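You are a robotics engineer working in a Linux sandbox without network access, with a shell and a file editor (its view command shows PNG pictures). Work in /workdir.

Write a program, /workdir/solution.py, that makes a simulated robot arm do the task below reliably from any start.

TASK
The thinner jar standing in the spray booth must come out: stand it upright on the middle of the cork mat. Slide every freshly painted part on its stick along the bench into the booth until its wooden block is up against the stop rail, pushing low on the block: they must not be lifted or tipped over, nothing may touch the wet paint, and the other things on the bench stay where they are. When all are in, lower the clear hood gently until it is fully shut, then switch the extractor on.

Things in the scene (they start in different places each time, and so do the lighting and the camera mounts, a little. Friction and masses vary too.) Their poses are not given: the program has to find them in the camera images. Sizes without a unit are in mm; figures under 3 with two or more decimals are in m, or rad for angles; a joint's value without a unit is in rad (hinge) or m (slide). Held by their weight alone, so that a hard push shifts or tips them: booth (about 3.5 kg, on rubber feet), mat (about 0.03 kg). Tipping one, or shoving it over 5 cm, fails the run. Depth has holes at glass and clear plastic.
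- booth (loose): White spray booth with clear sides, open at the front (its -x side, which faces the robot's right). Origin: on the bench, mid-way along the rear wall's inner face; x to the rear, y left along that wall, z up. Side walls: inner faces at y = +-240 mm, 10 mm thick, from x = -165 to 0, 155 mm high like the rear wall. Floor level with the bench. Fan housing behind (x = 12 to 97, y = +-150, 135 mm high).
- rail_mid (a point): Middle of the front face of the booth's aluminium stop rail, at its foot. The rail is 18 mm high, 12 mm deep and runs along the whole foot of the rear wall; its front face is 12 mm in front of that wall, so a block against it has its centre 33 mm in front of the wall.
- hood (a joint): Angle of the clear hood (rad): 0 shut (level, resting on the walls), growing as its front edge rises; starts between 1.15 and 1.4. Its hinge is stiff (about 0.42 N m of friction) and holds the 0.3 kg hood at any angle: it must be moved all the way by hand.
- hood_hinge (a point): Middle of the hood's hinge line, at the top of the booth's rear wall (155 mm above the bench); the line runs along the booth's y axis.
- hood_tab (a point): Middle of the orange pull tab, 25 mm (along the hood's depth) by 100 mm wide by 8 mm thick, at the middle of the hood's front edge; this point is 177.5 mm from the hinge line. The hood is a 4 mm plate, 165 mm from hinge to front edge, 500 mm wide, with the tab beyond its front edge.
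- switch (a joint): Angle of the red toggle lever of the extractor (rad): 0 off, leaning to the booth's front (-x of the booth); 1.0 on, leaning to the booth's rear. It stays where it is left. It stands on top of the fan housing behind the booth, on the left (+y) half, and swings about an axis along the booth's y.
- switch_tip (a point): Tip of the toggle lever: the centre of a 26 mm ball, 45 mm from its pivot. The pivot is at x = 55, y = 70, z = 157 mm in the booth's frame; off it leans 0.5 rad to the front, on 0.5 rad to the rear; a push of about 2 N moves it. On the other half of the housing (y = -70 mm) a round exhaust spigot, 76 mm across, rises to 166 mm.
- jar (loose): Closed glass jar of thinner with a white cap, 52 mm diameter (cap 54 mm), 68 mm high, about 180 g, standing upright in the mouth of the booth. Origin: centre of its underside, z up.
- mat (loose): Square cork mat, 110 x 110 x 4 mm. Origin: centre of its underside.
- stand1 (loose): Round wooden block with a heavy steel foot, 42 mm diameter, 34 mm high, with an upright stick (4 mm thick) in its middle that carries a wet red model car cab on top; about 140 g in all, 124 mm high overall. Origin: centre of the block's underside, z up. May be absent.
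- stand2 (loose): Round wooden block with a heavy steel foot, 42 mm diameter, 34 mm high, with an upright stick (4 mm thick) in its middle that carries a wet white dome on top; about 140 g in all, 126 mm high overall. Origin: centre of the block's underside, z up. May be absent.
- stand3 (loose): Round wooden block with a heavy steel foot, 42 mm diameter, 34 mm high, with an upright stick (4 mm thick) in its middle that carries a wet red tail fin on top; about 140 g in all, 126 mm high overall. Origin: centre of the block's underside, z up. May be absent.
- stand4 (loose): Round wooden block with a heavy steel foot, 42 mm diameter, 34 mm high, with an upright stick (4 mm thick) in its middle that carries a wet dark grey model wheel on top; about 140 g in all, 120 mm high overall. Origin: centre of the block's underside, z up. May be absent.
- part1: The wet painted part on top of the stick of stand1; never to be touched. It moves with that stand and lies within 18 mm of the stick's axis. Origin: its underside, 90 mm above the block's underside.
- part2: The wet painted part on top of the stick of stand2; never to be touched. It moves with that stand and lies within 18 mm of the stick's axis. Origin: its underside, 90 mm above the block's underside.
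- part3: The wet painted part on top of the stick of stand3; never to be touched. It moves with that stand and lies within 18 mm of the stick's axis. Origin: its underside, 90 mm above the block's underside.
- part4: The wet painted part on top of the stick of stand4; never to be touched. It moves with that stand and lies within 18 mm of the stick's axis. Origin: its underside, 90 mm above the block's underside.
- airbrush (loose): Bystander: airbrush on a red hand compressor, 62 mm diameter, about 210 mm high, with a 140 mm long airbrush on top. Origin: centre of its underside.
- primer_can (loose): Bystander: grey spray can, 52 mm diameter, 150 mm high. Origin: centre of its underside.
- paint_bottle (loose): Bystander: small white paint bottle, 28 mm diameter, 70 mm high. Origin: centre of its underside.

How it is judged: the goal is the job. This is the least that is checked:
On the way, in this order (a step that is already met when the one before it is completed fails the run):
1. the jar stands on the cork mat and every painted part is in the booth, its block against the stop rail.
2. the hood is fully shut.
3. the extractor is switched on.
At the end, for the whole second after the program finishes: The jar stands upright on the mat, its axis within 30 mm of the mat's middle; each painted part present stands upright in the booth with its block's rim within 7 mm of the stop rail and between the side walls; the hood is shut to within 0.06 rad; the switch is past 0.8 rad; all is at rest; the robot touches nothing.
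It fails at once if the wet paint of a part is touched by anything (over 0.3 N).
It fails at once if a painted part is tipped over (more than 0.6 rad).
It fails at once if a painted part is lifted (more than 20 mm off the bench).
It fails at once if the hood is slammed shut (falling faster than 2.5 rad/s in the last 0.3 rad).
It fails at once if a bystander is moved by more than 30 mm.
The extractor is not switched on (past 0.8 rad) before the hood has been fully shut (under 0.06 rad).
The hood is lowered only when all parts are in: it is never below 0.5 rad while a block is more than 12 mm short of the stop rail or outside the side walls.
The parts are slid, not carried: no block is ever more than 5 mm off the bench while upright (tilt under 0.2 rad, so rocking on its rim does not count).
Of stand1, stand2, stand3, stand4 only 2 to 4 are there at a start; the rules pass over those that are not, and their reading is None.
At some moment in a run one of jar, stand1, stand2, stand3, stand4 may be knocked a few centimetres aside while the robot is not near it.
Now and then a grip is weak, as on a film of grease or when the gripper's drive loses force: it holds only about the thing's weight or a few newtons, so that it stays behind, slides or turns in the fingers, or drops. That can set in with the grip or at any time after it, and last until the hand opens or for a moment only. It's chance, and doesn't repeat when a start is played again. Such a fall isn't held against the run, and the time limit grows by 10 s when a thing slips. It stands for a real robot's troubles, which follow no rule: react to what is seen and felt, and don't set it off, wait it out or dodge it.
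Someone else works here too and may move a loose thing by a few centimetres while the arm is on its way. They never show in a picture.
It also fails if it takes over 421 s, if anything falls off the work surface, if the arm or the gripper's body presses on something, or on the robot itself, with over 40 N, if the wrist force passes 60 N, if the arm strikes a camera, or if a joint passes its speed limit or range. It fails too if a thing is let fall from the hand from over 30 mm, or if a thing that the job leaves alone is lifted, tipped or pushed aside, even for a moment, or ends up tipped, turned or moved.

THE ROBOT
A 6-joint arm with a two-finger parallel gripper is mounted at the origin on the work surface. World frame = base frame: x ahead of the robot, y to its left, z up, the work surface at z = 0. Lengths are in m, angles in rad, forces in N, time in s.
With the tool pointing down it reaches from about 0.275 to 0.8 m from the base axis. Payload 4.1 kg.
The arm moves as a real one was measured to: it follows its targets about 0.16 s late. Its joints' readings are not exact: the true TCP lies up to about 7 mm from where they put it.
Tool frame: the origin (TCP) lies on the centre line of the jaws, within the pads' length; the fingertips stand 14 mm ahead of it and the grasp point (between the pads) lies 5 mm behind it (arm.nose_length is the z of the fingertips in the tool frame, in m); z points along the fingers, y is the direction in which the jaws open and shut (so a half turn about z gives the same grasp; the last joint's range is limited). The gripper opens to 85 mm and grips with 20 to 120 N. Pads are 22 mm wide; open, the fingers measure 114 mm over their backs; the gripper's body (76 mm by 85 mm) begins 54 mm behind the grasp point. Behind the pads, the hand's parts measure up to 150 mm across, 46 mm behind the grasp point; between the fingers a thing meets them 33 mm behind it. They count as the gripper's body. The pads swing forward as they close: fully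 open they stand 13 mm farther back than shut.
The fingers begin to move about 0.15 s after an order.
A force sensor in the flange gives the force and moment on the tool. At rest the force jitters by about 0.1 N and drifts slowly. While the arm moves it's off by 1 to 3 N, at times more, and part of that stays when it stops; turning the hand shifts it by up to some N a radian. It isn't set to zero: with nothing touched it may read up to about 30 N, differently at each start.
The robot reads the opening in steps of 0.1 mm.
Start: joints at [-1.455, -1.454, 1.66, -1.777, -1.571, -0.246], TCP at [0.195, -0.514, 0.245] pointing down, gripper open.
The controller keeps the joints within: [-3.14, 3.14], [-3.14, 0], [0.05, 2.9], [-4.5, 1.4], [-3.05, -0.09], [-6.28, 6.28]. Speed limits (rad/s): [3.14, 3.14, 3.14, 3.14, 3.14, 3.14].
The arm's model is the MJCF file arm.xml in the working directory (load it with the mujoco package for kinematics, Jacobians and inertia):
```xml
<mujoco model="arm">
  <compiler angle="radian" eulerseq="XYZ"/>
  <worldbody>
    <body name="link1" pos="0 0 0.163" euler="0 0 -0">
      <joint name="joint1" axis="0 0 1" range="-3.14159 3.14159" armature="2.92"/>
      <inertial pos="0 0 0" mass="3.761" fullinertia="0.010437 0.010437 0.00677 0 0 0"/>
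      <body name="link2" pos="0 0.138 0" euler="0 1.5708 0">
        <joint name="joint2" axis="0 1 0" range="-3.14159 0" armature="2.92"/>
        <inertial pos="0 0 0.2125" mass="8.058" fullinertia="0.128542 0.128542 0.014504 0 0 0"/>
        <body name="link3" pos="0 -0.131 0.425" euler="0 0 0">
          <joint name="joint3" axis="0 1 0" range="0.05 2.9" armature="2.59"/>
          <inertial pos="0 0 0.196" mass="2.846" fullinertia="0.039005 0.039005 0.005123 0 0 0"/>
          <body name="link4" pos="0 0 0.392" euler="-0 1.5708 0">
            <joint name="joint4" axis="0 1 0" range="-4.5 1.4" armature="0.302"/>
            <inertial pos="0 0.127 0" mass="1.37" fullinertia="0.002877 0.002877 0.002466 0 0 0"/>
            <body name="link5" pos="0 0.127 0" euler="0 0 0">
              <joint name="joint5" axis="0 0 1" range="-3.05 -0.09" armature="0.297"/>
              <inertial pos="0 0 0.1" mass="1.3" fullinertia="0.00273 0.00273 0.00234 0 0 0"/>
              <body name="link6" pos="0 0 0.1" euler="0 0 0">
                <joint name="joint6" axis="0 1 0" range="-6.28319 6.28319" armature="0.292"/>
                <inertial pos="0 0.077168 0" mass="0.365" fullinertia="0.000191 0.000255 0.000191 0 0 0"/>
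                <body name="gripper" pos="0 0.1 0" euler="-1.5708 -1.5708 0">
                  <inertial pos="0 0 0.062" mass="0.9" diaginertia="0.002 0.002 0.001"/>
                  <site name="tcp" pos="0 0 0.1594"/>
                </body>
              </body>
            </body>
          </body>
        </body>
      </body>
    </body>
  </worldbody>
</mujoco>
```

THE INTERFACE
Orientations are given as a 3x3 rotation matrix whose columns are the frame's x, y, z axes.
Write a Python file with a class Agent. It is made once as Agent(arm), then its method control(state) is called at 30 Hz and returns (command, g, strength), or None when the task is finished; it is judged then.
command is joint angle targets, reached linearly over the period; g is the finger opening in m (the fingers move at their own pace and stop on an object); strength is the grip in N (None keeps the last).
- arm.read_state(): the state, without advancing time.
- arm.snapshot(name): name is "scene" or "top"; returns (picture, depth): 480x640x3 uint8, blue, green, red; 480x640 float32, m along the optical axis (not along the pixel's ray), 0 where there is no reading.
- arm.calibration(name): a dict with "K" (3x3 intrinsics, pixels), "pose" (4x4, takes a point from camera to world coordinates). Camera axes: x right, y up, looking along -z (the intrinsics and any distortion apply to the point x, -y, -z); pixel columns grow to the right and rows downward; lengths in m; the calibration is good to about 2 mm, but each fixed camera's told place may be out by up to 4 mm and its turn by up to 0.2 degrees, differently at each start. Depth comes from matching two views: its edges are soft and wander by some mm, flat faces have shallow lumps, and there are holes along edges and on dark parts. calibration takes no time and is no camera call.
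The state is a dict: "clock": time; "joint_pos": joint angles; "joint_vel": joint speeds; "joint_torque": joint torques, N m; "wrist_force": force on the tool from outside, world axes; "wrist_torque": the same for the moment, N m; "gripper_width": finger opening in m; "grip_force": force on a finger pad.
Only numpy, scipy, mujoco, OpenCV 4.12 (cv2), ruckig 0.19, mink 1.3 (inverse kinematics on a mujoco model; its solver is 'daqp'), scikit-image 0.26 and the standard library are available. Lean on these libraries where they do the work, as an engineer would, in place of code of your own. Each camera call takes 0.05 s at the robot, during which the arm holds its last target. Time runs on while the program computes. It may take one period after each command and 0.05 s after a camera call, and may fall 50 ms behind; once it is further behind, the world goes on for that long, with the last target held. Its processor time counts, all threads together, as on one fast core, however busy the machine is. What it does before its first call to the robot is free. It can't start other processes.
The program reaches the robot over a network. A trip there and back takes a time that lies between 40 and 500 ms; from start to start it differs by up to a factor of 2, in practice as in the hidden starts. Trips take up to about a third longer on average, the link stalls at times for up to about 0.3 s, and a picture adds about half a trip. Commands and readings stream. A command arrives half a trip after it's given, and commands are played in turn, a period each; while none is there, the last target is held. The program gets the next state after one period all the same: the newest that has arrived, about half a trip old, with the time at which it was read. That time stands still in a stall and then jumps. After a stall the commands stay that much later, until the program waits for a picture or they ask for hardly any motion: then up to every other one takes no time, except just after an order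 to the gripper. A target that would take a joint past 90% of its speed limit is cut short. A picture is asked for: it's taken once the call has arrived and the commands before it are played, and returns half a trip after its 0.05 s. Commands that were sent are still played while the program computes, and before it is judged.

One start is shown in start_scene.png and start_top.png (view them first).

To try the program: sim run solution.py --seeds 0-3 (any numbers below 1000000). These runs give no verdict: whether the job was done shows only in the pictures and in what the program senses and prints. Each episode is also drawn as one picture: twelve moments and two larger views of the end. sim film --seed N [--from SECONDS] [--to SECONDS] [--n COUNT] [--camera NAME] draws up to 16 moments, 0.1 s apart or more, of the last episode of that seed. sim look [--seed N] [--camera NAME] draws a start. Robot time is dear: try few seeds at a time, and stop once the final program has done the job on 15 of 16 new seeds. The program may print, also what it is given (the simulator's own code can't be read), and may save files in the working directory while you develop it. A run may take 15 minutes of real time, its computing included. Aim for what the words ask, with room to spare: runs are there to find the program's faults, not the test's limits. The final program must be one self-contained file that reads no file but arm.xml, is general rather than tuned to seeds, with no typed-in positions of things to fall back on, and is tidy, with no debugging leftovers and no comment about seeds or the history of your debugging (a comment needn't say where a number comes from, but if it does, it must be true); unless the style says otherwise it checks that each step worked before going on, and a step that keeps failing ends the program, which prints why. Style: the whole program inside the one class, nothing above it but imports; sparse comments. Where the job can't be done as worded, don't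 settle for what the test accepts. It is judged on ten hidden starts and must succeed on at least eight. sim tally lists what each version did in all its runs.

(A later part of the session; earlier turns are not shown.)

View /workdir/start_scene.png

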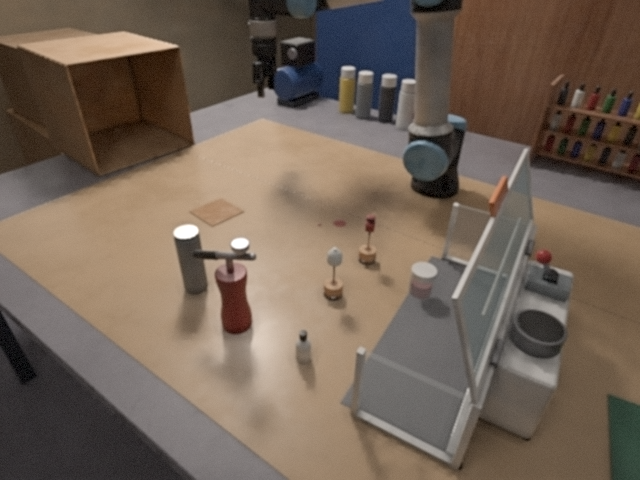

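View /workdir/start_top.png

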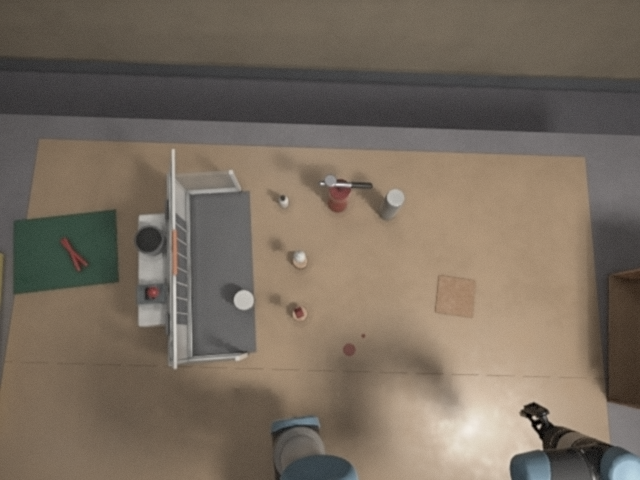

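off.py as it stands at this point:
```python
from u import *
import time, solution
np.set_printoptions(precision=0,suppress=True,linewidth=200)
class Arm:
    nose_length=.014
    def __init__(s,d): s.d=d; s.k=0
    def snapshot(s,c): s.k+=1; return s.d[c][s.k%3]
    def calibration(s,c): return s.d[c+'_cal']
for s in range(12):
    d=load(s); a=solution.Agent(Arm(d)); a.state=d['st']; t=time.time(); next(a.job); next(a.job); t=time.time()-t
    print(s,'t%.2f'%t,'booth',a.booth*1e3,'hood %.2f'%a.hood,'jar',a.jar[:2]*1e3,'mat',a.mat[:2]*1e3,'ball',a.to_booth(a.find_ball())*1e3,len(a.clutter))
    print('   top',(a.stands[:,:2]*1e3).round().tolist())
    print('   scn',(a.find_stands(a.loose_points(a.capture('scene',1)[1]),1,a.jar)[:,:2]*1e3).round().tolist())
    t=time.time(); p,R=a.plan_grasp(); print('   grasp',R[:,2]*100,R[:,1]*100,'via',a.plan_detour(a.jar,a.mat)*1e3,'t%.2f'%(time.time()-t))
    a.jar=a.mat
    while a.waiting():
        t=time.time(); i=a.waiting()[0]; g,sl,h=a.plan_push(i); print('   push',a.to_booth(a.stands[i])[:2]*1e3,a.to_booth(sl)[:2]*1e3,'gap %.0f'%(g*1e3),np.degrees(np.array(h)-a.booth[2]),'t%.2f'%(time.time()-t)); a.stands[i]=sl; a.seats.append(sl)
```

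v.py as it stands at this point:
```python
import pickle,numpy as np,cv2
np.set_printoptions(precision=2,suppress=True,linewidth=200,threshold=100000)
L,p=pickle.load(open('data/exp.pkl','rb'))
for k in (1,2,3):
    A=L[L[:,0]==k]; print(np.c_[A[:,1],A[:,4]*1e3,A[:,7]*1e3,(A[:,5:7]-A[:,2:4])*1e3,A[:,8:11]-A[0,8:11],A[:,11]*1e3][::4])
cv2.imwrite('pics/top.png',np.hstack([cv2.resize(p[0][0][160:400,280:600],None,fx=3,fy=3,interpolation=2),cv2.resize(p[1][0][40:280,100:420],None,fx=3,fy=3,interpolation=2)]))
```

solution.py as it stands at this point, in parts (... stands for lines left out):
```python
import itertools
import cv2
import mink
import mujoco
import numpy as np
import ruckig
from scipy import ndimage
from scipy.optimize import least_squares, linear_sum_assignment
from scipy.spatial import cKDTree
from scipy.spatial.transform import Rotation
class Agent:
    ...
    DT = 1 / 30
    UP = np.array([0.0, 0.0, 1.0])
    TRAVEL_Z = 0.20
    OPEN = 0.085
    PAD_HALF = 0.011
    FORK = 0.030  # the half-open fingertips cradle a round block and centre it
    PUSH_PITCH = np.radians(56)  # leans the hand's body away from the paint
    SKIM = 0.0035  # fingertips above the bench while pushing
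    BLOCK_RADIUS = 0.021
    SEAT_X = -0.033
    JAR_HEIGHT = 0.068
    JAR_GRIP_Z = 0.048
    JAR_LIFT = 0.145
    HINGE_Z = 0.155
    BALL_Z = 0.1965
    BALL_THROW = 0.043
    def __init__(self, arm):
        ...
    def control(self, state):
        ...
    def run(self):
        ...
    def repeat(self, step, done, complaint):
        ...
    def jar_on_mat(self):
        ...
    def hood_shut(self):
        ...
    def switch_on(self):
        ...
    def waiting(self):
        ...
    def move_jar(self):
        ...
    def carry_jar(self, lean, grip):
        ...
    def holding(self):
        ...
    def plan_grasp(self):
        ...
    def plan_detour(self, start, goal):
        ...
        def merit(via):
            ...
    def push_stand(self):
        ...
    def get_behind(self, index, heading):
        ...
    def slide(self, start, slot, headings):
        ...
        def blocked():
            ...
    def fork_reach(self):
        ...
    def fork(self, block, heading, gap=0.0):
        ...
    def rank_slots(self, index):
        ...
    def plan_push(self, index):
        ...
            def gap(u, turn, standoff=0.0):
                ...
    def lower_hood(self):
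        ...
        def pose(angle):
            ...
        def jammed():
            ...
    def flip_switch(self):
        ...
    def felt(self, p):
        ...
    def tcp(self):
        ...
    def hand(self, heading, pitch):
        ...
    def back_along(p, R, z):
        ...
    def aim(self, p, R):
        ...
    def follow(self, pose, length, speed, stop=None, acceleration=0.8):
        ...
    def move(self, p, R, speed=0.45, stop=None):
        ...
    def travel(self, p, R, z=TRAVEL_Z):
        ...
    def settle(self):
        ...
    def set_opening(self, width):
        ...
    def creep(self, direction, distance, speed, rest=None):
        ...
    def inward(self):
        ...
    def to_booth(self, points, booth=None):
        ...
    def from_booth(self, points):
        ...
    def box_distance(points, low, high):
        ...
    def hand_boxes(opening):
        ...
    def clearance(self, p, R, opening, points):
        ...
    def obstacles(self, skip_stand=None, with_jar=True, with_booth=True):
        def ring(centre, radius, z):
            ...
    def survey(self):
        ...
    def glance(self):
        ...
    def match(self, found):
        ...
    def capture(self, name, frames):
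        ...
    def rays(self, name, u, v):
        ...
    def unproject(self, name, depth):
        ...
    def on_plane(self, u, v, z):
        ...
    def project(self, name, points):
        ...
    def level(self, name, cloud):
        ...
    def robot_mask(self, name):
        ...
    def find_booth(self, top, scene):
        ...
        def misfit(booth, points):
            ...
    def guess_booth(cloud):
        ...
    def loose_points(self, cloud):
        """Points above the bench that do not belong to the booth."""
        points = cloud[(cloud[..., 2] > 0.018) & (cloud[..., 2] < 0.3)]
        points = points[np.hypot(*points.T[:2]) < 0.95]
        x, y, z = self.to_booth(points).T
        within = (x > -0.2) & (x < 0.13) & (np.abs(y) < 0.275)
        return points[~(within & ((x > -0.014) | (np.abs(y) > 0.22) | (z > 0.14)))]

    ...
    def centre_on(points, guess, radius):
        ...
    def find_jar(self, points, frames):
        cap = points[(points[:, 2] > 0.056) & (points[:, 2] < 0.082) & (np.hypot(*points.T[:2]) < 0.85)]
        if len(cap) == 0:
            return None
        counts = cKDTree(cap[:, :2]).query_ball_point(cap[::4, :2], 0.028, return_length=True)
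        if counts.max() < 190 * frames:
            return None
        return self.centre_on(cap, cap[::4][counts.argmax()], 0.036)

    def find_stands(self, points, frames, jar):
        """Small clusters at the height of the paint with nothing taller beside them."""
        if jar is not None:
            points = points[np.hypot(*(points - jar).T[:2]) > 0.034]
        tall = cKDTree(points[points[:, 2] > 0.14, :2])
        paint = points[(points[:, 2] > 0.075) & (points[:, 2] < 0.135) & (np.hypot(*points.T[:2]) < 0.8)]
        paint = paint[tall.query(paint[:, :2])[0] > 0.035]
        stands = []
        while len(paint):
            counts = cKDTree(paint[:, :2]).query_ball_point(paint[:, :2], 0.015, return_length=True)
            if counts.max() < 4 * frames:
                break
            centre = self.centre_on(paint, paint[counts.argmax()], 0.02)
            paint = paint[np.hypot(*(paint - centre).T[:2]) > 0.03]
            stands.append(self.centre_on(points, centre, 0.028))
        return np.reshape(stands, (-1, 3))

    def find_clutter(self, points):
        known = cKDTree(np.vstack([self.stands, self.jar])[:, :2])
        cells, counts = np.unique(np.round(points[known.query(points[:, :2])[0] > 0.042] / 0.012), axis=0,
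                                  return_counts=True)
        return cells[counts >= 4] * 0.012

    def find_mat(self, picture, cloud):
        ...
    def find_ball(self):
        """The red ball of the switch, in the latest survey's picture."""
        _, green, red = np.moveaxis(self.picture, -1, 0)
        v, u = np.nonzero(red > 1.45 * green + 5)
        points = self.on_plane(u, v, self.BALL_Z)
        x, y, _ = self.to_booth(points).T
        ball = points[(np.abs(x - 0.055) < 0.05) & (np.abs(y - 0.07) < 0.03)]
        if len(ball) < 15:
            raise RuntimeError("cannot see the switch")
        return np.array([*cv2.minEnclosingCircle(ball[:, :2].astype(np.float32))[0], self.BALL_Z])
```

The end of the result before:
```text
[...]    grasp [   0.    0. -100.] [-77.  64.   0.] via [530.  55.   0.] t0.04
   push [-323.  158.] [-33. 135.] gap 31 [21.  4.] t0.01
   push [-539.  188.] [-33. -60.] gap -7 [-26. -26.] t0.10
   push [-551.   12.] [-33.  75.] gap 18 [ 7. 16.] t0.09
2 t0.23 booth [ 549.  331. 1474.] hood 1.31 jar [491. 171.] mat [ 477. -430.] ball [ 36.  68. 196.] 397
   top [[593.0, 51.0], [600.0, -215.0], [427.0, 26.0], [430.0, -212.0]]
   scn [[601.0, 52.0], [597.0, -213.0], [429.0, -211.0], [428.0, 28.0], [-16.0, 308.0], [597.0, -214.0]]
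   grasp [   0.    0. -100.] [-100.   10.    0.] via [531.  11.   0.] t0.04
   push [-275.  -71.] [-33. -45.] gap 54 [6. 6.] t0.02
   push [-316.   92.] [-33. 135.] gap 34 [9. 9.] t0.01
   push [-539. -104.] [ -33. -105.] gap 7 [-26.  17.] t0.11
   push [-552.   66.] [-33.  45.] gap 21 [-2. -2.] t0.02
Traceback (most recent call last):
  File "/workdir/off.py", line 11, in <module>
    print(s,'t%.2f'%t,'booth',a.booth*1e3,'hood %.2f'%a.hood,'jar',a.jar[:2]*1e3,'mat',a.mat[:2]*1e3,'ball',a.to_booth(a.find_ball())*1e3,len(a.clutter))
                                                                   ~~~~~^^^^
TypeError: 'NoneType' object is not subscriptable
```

```bash
cd /workdir; cat > v.py <<'E'
exec(open('off.py').read().split('for s in range')[0])
out=[]
for s in range(12):
    d=load(s); a=solution.Agent(Arm(d)); a.state=d['st']; next(a.job); next(a.job)
    pic,top=a.capture('top',3); pts=a.loose_points(top); j=a.find_jar(pts,3)
    print(s,j is not None,len(a.find_stands(pts,3,j)),a.find_mat(pic,top))
    if a.clutter is not None and s<3:
        c=a.clutter; print(c[c[:,0]<.72]*1e3)
    from scipy.spatial import cKDTree
    cap=pts[(pts[:,2]>.056)&(pts[:,2]<.082)]; n=cKDTree(cap[:,:2]).query_ball_point(cap[:,:2],.028,return_length=True)/3
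    print('  ',n.max(), n[np.hypot(*(cap-cap[n.argmax()]).T[:2])>.06].max())
    if s<4:
        o=pic.astype('uint8'); o[a.robot_mask('top')]//=2; o2=d['scene'][0][0].copy(); o2[a.robot_mask('scene')]//=2; out.append(np.hstack([o,o2]))
cv2.imwrite('pics/top.png',np.vstack(out[2:]))
E
OMP_NUM_THREADS=1 python v.py
```

View /workdir/pics/top.png

```text
0 True 4 [ 1. -0.  0.]
[[  84. -552.   24.]
 [ 228. -888.   24.]
 [ 228. -876.   24.]
 [ 228. -864.   24.]
 [ 240. -900.   24.]
 [ 240. -888.   24.]
 [ 240. -888.   36.]
 [ 240. -876.   24.]
 [ 240. -876.   36.]
 [ 240. -876.   48.]
 [ 240. -864.   24.]
 [ 276.  408.   24.]
 [ 276.  420.   24.]
 [ 288.  396.   24.]
 [ 288.  420.   24.]
 [ 432. -264.   24.]
 [ 444. -276.   24.]
 [ 444.  480.   36.]
 [ 444.  492.   24.]
 [ 456.  492.   24.]
 [ 468.  480.   36.]
 [ 480.  480.   36.]
 [ 480.  492.   24.]
 [ 492.  480.   36.]
 [ 492.  492.   24.]
 [ 504.  492.   24.]
 [ 516.  480.   24.]
 [ 528.  480.   36.]
 [ 540.  492.   24.]
 [ 552.  480.   24.]
 [ 552.  480.   36.]
 [ 564.  480.   24.]
 [ 576.  480.   24.]
 [ 588.  468.   24.]
 [ 588.  468.   36.]
 [ 600.  456.   48.]
 [ 600.  468.   24.]
 [ 612.  468.   24.]
 [ 612.  468.   36.]
 [ 624.  468.   24.]
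 [ 636.  468.   24.]
 [ 648.  456.   36.]
 [ 648.  468.   24.]
 [ 660.  468.   24.]
 [ 672.  468.   24.]
 [ 684.  480.   24.]
 [ 696.  468.   24.]
 [ 696.  468.   36.]
 [ 708.  456.   24.]]
   215.66666666666666 49.666666666666664
1 True 3 [ 1. -0.  0.]
[[ 216. -900.   24.]
 [ 228. -900.   24.]
 [ 228. -900.   36.]
 [ 228. -888.   24.]
 [ 228. -888.   36.]
 [ 228. -888.   48.]
 [ 228. -876.   24.]
 [ 228. -876.   36.]
 [ 228. -876.   48.]
 [ 240. -900.   24.]
 [ 240. -888.   24.]
 [ 240. -888.   36.]
 [ 240. -876.   24.]
 [ 240. -876.   36.]
 [ 240. -864.   24.]
 [ 276.  876.   24.]
 [ 288.  876.   24.]
 [ 300.  876.   24.]
 [ 312.  876.   24.]
 [ 324.  876.   24.]
 [ 336.  876.   24.]
 [ 348.  876.   24.]
 [ 396.  480.   24.]
 [ 396.  492.   24.]
 [ 408.  480.   48.]
 [ 408.  492.   24.]
 [ 420. -240.   24.]
 [ 420.  492.   24.]
 [ 432. -240.   24.]
 [ 432.  492.   24.]
 [ 444.  492.   36.]
 [ 456.  492.   24.]
 [ 468.  504.   24.]
 [ 480.  504.   24.]
 [ 492.  504.   24.]
 [ 504.  504.   24.]
 [ 516.  492.   48.]
 [ 516.  504.   24.]
 [ 528.  492.   36.]
 [ 528.  504.   24.]
 [ 540.  504.   24.]
 [ 552.  492.   48.]
 [ 552.  504.   24.]
 [ 552.  504.   36.]
 [ 564.  504.   24.]
 [ 564.  504.   36.]
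 [ 576.  348.  132.]
 [ 576.  504.   24.]
 [ 576.  516.   24.]
 [ 588.  504.   24.]
 [ 588.  504.   36.]
 [ 600.  504.   24.]
 [ 600.  504.   48.]
 [ 612.  228.   24.]
 [ 612.  504.   36.]
 [ 612.  504.   48.]
 [ 612.  516.   24.]
 [ 624.  216.   24.]
 [ 624.  228.   24.]
 [ 624.  516.   24.]
 [ 636.  528.   24.]
 [ 648.  528.   24.]
 [ 660.  528.   24.]
 [ 672.  516.   24.]
 [ 684.  516.   24.]
 [ 696.  516.   24.]]
   205.0 43.666666666666664
2 True 4 [ 0. -0.  0.]
[[  72. -552.   24.]
 [  84. -552.   36.]
 [ 216. -924.   24.]
 [ 216. -900.   24.]
 [ 228. -912.   36.]
 [ 228. -912.   48.]
 [ 228. -900.   24.]
 [ 228. -900.   36.]
 [ 228. -888.   24.]
 [ 228. -888.   36.]
 [ 228. -888.   48.]
 [ 228. -888.   60.]
 [ 228. -888.   72.]
 [ 228. -876.   24.]
 [ 228. -876.   36.]
 [ 228. -876.   48.]
 [ 240. -912.   24.]
 [ 240. -912.   36.]
 [ 240. -900.   24.]
 [ 240. -900.   36.]
 [ 240. -900.   48.]
 [ 240. -888.   24.]
 [ 240. -888.   36.]
 [ 240. -888.   48.]
 [ 240. -888.   60.]
 [ 240. -888.   72.]
 [ 240. -888.   84.]
 [ 240. -888.   96.]
 [ 240. -876.   24.]
 [ 240. -876.   36.]
 [ 240. -876.   48.]
 [ 240. -876.   60.]
 [ 240. -876.   72.]
 [ 240. -876.   84.]
 [ 240. -876.   96.]
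 [ 240. -864.   24.]
 [ 240. -864.   36.]
 [ 252.  408.   24.]
 [ 264.  396.   24.]
 [ 264.  396.   48.]
 [ 264.  408.   24.]
 [ 276.  384.   24.]
 [ 276.  408.   24.]
 [ 408.  480.   24.]
 [ 420.  480.   24.]
 [ 432.  480.   24.]
 [ 444.  480.   24.]
 [ 444.  480.   36.]
 [ 456.  480.   24.]
 [ 468.  480.   24.]
 [ 516.  480.   24.]
 [ 516.  480.   36.]
 [ 528.  468.   36.]
 [ 528.  468.   48.]
 [ 528.  480.   24.]
 [ 540.  480.   24.]
 [ 552.  480.   24.]
 [ 564.  468.   24.]
 [ 576.  468.   24.]
 [ 576.  468.   36.]
 [ 576.  480.   24.]
 [ 588.  468.   24.]
 [ 600.  468.   24.]
 [ 612.  468.   24.]
 [ 624. -252.   24.]
 [ 624.  468.   24.]
 [ 636.  468.   24.]
 [ 648.  468.   24.]
 [ 660.  468.   24.]
 [ 672.  468.   24.]
 [ 696.  456.   24.]
 [ 708.  456.   24.]
 [ 708.  468.   24.]]
   204.0 40.333333333333336
3 False 3 [ 0. -0.  0.]
   178.0 43.666666666666664
4 True 3 [ 0. -0.  0.]
   210.0 42.0
5 True 4 [ 0. -0.  0.]
   220.0 43.333333333333336
6 True 3 [ 1. -0.  0.]
   239.0 38.333333333333336
7 True 2 [ 1. -0.  0.]
   231.0 49.666666666666664
8 True 3 [ 1. -0.  0.]
   223.0 45.666666666666664
9 True 3 [ 1. -0.  0.]
   221.0 43.333333333333336
10 True 5 [ 1. -0.  0.]
   209.33333333333334 42.666666666666664
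11 True 3 [ 0. -0.  0.]
   199.33333333333334 40.666666666666664
```

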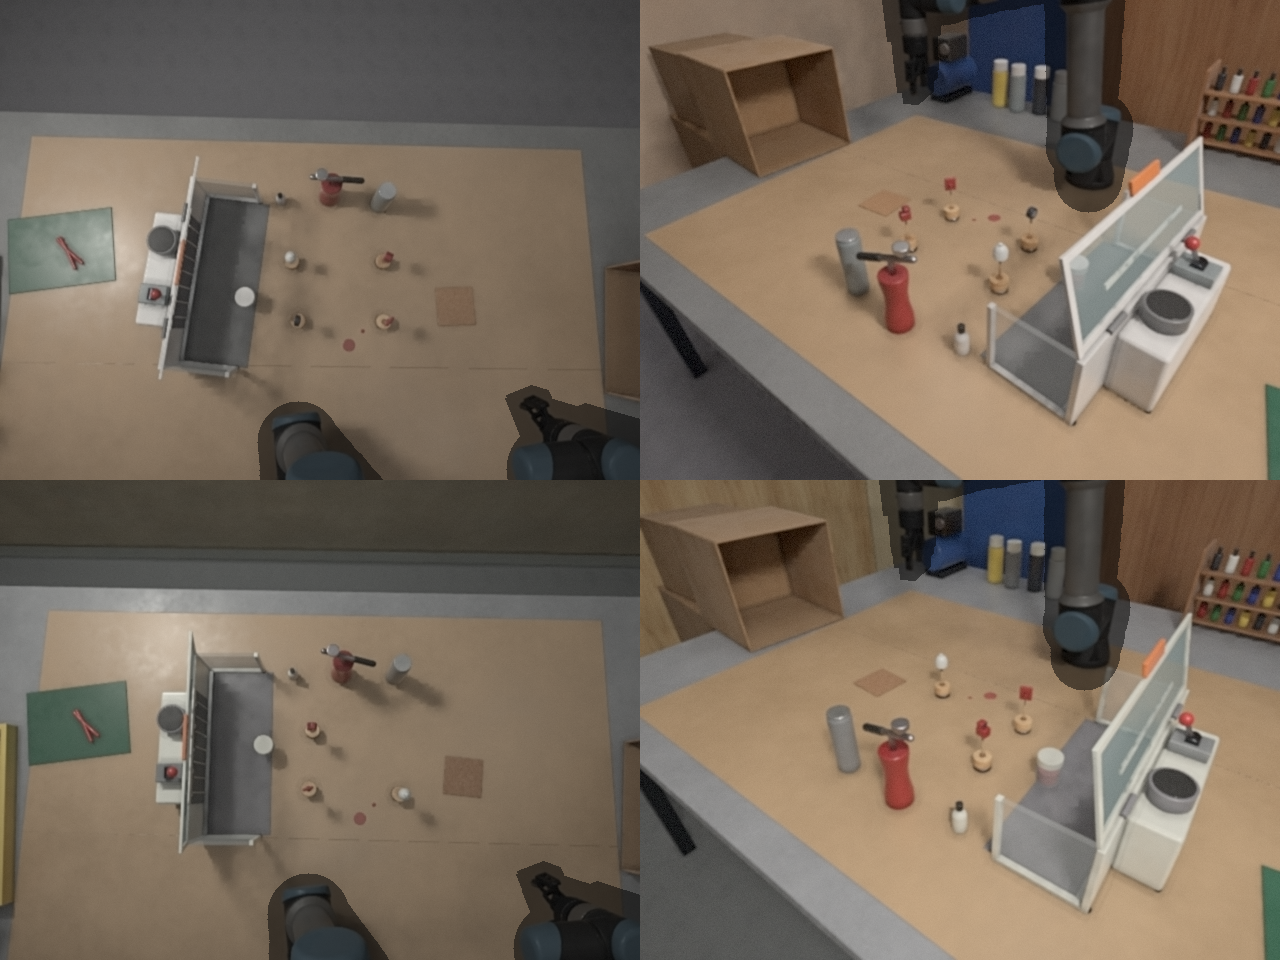

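```bash
cd /workdir; cat > v.py <<'E'
exec(open('off.py').read().split('for s in range')[0])
for s in range(12):
    d=load(s); a=solution.Agent(Arm(d)); a.state=d['st']; next(a.job); next(a.job)
    for c,n in (('top',3),('scene',1)):
      pic,top=a.capture(c,n); pts=a.loose_points(top)
      if c=='top': j=a.find_jar(pts,3)
      r=[]
      for st in a.find_stands(pts,n,j):
        q=pts[np.hypot(*(pts-st).T[:2])<.025]; r.append((*(a.to_booth(st)[:2]*1e3).round().astype(int).tolist(),int((q[:,2]<.045).sum()/n),int((q[:,2]>.075).sum()/n)))
      print(s,c,r)
E
OMP_NUM_THREADS=1 python v.py
```

```text
0 top [(-283, -51, 61, 72), (-298, 103, 62, 58), (-523, -100, 109, 35), (-564, 57, 110, 28)]
0 scene [(-284, -50, 204, 107), (-304, 108, 138, 99), (-530, -97, 181, 83), (-575, 58, 126, 13), (-13, 1011, 116, 56), (-7, 1026, 129, 26), (-197, 1135, 2, 11), (-530, -97, 181, 83), (-452, -200, 9, 7)]
1 top [(-539, 188, 59, 100), (-323, 158, 67, 56), (-551, 12, 108, 23)]
1 scene [(-323, 148, 165, 103), (-552, 10, 67, 99), (-541, 178, 151, 83), (-323, 148, 167, 103), (-552, 10, 67, 99), (3, 324, 0, 10), (-566, -109, 8, 5), (-357, 222, 24, 5), (2, 311, 0, 10), (-514, -38, 14, 5)]
2 top [(-539, -104, 86, 60), (-275, -71, 49, 59), (-316, 92, 69, 39), (-552, 66, 97, 29)]
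2 scene [(-273, -78, 210, 151), (-538, -100, 78, 90), (-552, 67, 130, 52), (-314, 91, 161, 47), (-78, 561, 0, 5), (-538, -100, 77, 91)]
3 top [(-552, 119, 67, 94), (-308, -58, 54, 61), (-299, 109, 67, 14)]
3 scene [(-306, -63, 205, 155), (-300, 103, 193, 126), (-558, 117, 109, 66), (135, 982, 142, 42), (-193, -196, 6, 14), (-558, 117, 110, 66), (-300, 103, 193, 126), (-306, -63, 205, 155)]
4 top [(-329, 110, 47, 75), (-544, -50, 82, 54), (-290, -32, 106, 21)]
4 scene [(-322, 99, 172, 133), (-540, -59, 163, 81), (-285, -42, 262, 54), (-322, 99, 172, 133), (-147, -61, 2, 13), (-186, 202, 0, 10), (-221, 335, 7, 4), (-171, 159, 0, 8)]
5 top [(-561, 121, 79, 82), (-550, -27, 86, 50), (-323, -45, 94, 45), (-331, 126, 83, 33)]
5 scene [(-566, 110, 137, 94), (-332, 121, 197, 86), (-320, -55, 260, 74), (-553, -36, 140, 68), (-178, 289, 3, 11), (-567, 110, 142, 94), (-321, -54, 263, 74), (-201, 347, 9, 6), (-626, 175, 2, 7), (-164, 212, 3, 5), (-496, -116, 13, 6), (-194, -212, 8, 6), (-27, 1029, 100, 64), (-83, -92, 6, 4)]
6 top [(-538, 111, 55, 68), (-327, 101, 58, 55), (-531, -38, 123, 16)]
6 scene [(-328, 91, 223, 95), (-542, 101, 139, 106), (-531, -51, 181, 40), (-428, -187, 1, 26), (-542, 101, 141, 107), (-328, 92, 227, 95), (-586, -211, 3, 9), (-594, 151, 5, 6), (-125, -4, 5, 5)]
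7 top [(-580, -37, 73, 83), (-577, 71, 96, 14)]
7 scene [(-580, -45, 168, 89), (-176, 290, 6, 4)]
8 top [(-341, -2, 48, 86), (-585, 20, 85, 63), (-331, 152, 80, 18)]
8 scene [(-335, -12, 208, 182), (-581, 16, 168, 108), (-324, 146, 169, 72), (-335, -12, 208, 182), (-581, 16, 168, 108), (-324, 147, 170, 72)]
9 top [(-309, 162, 54, 84), (-522, -6, 91, 60), (-537, 150, 98, 36)]
9 scene [(-310, 168, 155, 117), (-526, -8, 181, 73), (-537, 158, 134, 33), (-310, 168, 155, 117), (-529, -4, 183, 79), (-151, 209, 0, 5), (150, 1001, 119, 150), (-47, 535, 0, 4)]
10 top [(-306, 129, 50, 81), (-313, -42, 54, 47), (-16, -89, 11, 13), (-16, -42, 9, 8), (-17, -169, 5, 8)]
10 scene [(-302, -51, 230, 169), (-294, 122, 180, 90), (-295, 122, 180, 91), (-221, -224, 158, 0), (-303, -51, 231, 171), (-185, 167, 0, 13), (-450, -113, 6, 6), (-141, -86, 3, 12), (-591, -158, 11, 6)]
11 top [(-533, 46, 60, 58), (-289, -85, 62, 31), (-310, 70, 77, 17)]
11 scene [(-294, -94, 238, 95), (-536, 37, 136, 49), (-312, 64, 172, 21), (-7, 994, 127, 66), (-82, -138, 4, 16), (-9, 989, 130, 78), (-353, 126, 16, 9), (-467, -211, 3, 6), (-49, -189, 0, 5), (-177, 830, 2, 6), (-294, -94, 239, 95)]
```

```bash
cd /workdir; python - <<'E'
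s=open('solution.py').read()
s=s.replace("190 * frames","120 * frames")
s=s.replace('''"""Small clusters at the height of the paint with nothing taller beside them."""''','''"""Small clusters at the height of the paint, over a block, with nothing taller beside them."""''')
s=s.replace('''            stands.append(self.centre_on(points, centre, 0.028))
''','''            centre = self.centre_on(points, centre, 0.028)
            block = (np.hypot(*(points - centre).T[:2]) < 0.025) & (points[:, 2] < 0.045)
            if block.sum() > 25 * frames and all(np.linalg.norm(centre - other) > 0.03 for other in stands):
                stands.append(centre)
''')
s=s.replace("points = points[np.hypot(*points.T[:2]) < 0.95]","points = points[(points[:, 0] > 0.15) & (np.hypot(*points.T[:2]) < 0.95)]")
s=s.replace('''        cells, counts = np.unique(np.round(points[known.query(points[:, :2])[0] > 0.042] / 0.012), axis=0,
                                  return_counts=True)
''','''        x, y, _ = self.to_booth(points).T
        rest = (known.query(points[:, :2])[0] > 0.06) & (points[:, 2] > 0.03) & ((x < -0.08) | (np.abs(y) > 0.24))
        cells, counts = np.unique(np.round(points[rest] / 0.012), axis=0, return_counts=True)
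''')
open('solution.py','w').write(s)
E
OMP_NUM_THREADS=1 python off.py
cat > tail.py <<'E'


import pickle, time
_Base = Agent
class Agent(_Base):
    def __init__(s, arm):
        s.shots=[]; s.log=[]; s.id=int(time.time()*1000)
        np.set_printoptions(precision=1,suppress=True,linewidth=250)
        outer=s
        class A:
            nose_length=arm.nose_length
            calibration=staticmethod(arm.calibration)
            def snapshot(_,c):
                r=arm.snapshot(c); outer.shots.append((c,outer.state,r)); return r
        super().__init__(A())
    def control(s, st):
        r=super().control(st)
        s.log.append([st['clock'],*s.p,*st['wrist_force'],st['gripper_width'],*st['joint_pos']])
        if r is None: pickle.dump(dict(log=np.array(s.log),shots=s.shots,cams=s.cameras,booth=s.booth),open('/workdir/data/r_%d.pkl'%s.id,'wb'))
        return r
    def show(s,w):
        print('%.1f'%s.state['clock'],w,'hood %.2f'%s.hood,'jar-mat',((s.jar-s.mat)[:2]*1e3).round(),'st',(s.to_booth(s.stands)[:,:2]*1e3).round().astype(int).tolist())
    def survey(s):
        yield from super().survey(); s.show('survey')
        if hasattr(s,'ball_off'): print('  ball',s.to_booth(s.ball_off)*1e3,s.to_booth(s.find_ball())*1e3)
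    def glance(s):
        r=yield from super().glance(); s.show(' glance%s'%sorted(map(int,r))); return r
    def slide(s,a,b,h):
        print('  slide to',s.to_booth(b)[:2]*1e3,np.degrees(np.array(h)-s.booth[2]),'herr %.1f'%(s.height_error*1e3),'gap %.0f'%(s.gap*1e3))
        yield from super().slide(a,b,h); print('  rail_err',s.rail_error and round(s.rail_error*1e3,1))
    def plan_push(s,i):
        r=super().plan_push(i); s.gap=r[0]; return r
    def creep(s,d,dist,v,rest=None):
        p=s.p; n=len(s.log); t=s.state['clock']
        r=yield from super().creep(d,dist,v,rest)
        g=(s.p-p)@d
        print('  creep',d,r,'%.1f of %.0f mm, %.1f s'%(g*1e3,dist*1e3,s.state['clock']-t),'w %.1f'%(s.state['gripper_width']*1e3)); return r
E
cat > go.sh <<'E'
cat solution.py tail.py > dev.py; sim run dev.py --seeds $1
E
```

```text
0 t0.25 booth [ 562.  328. 1448.] hood 1.26 jar [466. 177.] mat [ 543. -423.] ball [ 37.  65. 196.] 263
   top [[578.0, 41.0], [423.0, 44.0], [597.0, -203.0], [436.0, -225.0]]
   scn [[577.0, 40.0], [418.0, 40.0], [594.0, -210.0], [434.0, -235.0]]
   grasp [   0.    0. -100.] [-99.  12.   0.] via [486. 137.   0.] t0.04
   push [-283.  -51.] [-33. -45.] gap 37 [1. 1.] t0.02
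   push [-298.  103.] [-33. 135.] gap 35 [7. 7.] t0.01
   push [-523. -100.] [ -33. -135.] gap 24 [-4.  5.] t0.01
   push [-564.   57.] [-33.  45.] gap 22 [-1. -1.] t0.01
1 t0.19 booth [ 561.  361. 1672.] hood 1.22 jar [590. 195.] mat [ 508. -423.] ball [ 38.  74. 196.] 288
   top [[428.0, -194.0], [436.0, 23.0], [605.0, -188.0]]
   scn [[446.0, 25.0], [607.0, -189.0], [439.0, -195.0]]
   grasp [  -0.    0. -100.] [-99. -10.   0.] via [530. 135.   0.] t0.04
   push [-323.  158.] [-33. 135.] gap 31 [21.  4.] t0.01
   push [-539.  188.] [-33.  45.] gap 24 [-16.   1.] t0.01
   push [-551.   12.] [-33. -45.] gap 24 [-6.  2.] t0.01
2 t0.18 booth [ 549.  331. 1474.] hood 1.31 jar [491. 171.] mat [ 477. -430.] ball [ 36.  68. 196.] 281
   top [[593.0, 51.0], [600.0, -215.0], [427.0, 26.0], [430.0, -212.0]]
   scn [[601.0, 52.0], [597.0, -213.0], [429.0, -211.0], [428.0, 28.0]]
   grasp [   0.    0. -100.] [-100.   10.    0.] via [531.  11.   0.] t0.04
   push [-275.  -71.] [-33. -45.] gap 54 [6. 6.] t0.01
   push [-316.   92.] [-33. 135.] gap 34 [9. 9.] t0.01
   push [-539. -104.] [ -33. -135.] gap 23 [-4.  5.] t0.01
   push [-552.   66.] [-33.  45.] gap 21 [-2. -2.] t0.01
3 t0.20 booth [ 543.  330. 1588.] hood 1.37 jar [557. 156.] mat [ 486. -417.] ball [ 34.  69. 196.] 322
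   top [[433.0, -224.0], [606.0, 23.0], [439.0, 29.0]]
   scn [[611.0, 25.0], [445.0, 28.0], [435.0, -229.0]]
   grasp [  -0.    0. -100.] [-100.   -2.    0.] via [717.  36.   0.] t0.04
   push [-299.  109.] [-33. 135.] gap 34 [6. 6.] t0.01
   push [-308.  -58.] [-33. -60.] gap 57 [-0. -0.] t0.01
   push [-552.  119.] [-33.  45.] gap 23 [-17.   0.] t0.01
4 t0.21 booth [ 578.  339. 1467.] hood 1.29 jar [582. 174.] mat [ 483. -414.] ball [ 37.  72. 196.] 303
   top [[435.0, 23.0], [572.0, -207.0], [581.0, 47.0]]
   scn [[447.0, 29.0], [581.0, -204.0], [590.0, 51.0]]
   grasp [   0.    0. -100.] [-99.  10.   0.] via [522. 154.   0.] t0.03
   push [-290.  -32.] [-33. -15.] gap 49 [4. 4.] t0.01
   push [-329.  110.] [-33. 105.] gap 39 [-1. -1.] t0.01
   push [-544.  -50.] [ -33. -105.] gap 25 [-6.  2.] t0.01
5 t0.22 booth [ 572.  351. 1515.] hood 1.26 jar [584. 176.] mat [ 472. -437.] ball [ 35.  70. 196.] 285
   top [[420.0, -203.0], [569.0, -200.0], [599.0, 26.0], [428.0, 28.0]]
   scn [[431.0, -208.0], [433.0, 26.0], [609.0, 28.0], [578.0, -203.0]]
   grasp [   0.    0. -100.] [-100.    6.    0.] via [524. 116.   0.] t0.03
   push [-323.  -45.] [-33. -45.] gap 46 [26.  0.] t0.01
   push [-331.  126.] [-33. 135.] gap 31 [28.  2.] t0.01
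   push [-550.  -27.] [ -33. -135.] gap 20 [-12.  -3.] t0.01
   push [-561.  121.] [-33.  45.] gap 22 [-8.  0.] t0.01
6 t0.24 booth [ 563.  336. 1539.] hood 1.38 jar [529. 180.] mat [ 502. -418.] ball [ 37.  77. 196.] 264
   top [[436.0, -198.0], [452.0, 13.0], [584.0, -195.0]]
   scn [[462.0, 11.0], [445.0, -202.0], [597.0, -196.0]]
   grasp [   0.    0. -100.] [-100.    3.    0.] via [529. 140.   0.] t0.03
   push [-327.  101.] [-33. 135.] gap 35 [32.  7.] t0.01
   push [-531.  -38.] [-33. -45.] gap 53 [-1. -1.] t0.01
   push [-538.  111.] [-33.  45.] gap 21 [-7.  1.] t0.01
7 t0.22 booth [ 561.  354. 1513.] hood 1.39 jar [473. 188.] mat [ 547. -415.] ball [ 37.  72. 196.] 281
   top [[564.0, -227.0], [457.0, -217.0]]
   scn [[573.0, -228.0]]
   grasp [   0.    0. -100.] [-100.    6.    0.] via [453.  88.   0.] t0.03
   push [-577.   71.] [-33.  75.] gap 20 [-8.  0.] t0.01
   push [-580.  -37.] [-33. -30.] gap 27 [1. 1.] t0.01
8 t0.19 booth [ 554.  355. 1651.] hood 1.22 jar [584. 198.] mat [ 506. -436.] ball [ 36.  71. 196.] 272
   top [[583.0, 15.0], [580.0, -230.0], [429.0, 12.0]]
   scn [[593.0, 22.0], [584.0, -226.0], [434.0, 20.0]]
   grasp [  -0.    0. -100.] [-100.   -8.    0.] via [504. 138.   0.] t0.03
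   push [-331.  152.] [-33. 135.] gap 23 [-3. -3.] t0.01
   push [-341.   -2.] [-33. -45.] gap 40 [-8. -8.] t0.01
   push [-585.   20.] [-33.  45.] gap 21 [3. 3.] t0.01
9 t0.20 booth [ 569.  330. 1636.] hood 1.21 jar [506. 169.] mat [ 565. -438.] ball [ 38.  61. 196.] 245
   top [[428.0, 12.0], [609.0, -191.0], [454.0, -215.0]]
   scn [[422.0, 10.0], [611.0, -194.0], [446.0, -216.0]]
   grasp [  -0.    0. -100.] [-100.   -6.    0.] via [506.   9.   0.] t0.03
   push [-309.  162.] [-33. 135.] gap 16 [-23.   3.] t0.01
   push [-522.   -6.] [-33. -45.] gap 56 [-5. -5.] t0.01
   push [-537.  150.] [-33.  45.] gap 20 [-12.  -3.] t0.01
10 t0.21 booth [ 581.  325. 1506.] hood 1.23 jar [635. 150.] mat [ 552. -430.] ball [ 33.  72. 196.] 296
   top [[432.0, 28.0], [602.0, 10.0]]
   scn [[613.0, 20.0], [441.0, 39.0], [790.0, 90.0]]
   grasp [   0.    0. -100.] [-100.    7.    0.] via [715.  30.   0.] t0.03
   push [-306.  129.] [-33. 135.] gap 31 [1. 1.] t0.01
   push [-313.  -42.] [-33. -45.] gap 58 [-1. -1.] t0.01
11 t0.22 booth [ 543.  337. 1459.] hood 1.30 jar [440. 176.] mat [ 481. -410.] ball [ 35.  71. 196.] 346
   top [[438.0, -187.0], [595.0, 41.0], [439.0, 38.0]]
   scn [[604.0, 35.0], [446.0, -191.0], [445.0, 35.0]]
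   grasp [   0.    0. -100.] [-99.  11.   0.] via [540. 156.   0.] t0.03
   push [-289.  -85.] [-33. -90.] gap 57 [-1. -1.] t0.01
   push [-310.   70.] [-33.  90.] gap 42 [-22.   4.] t0.01
   push [-533.   46.] [-33.  -0.] gap 19 [-5. -5.] t0.01
```

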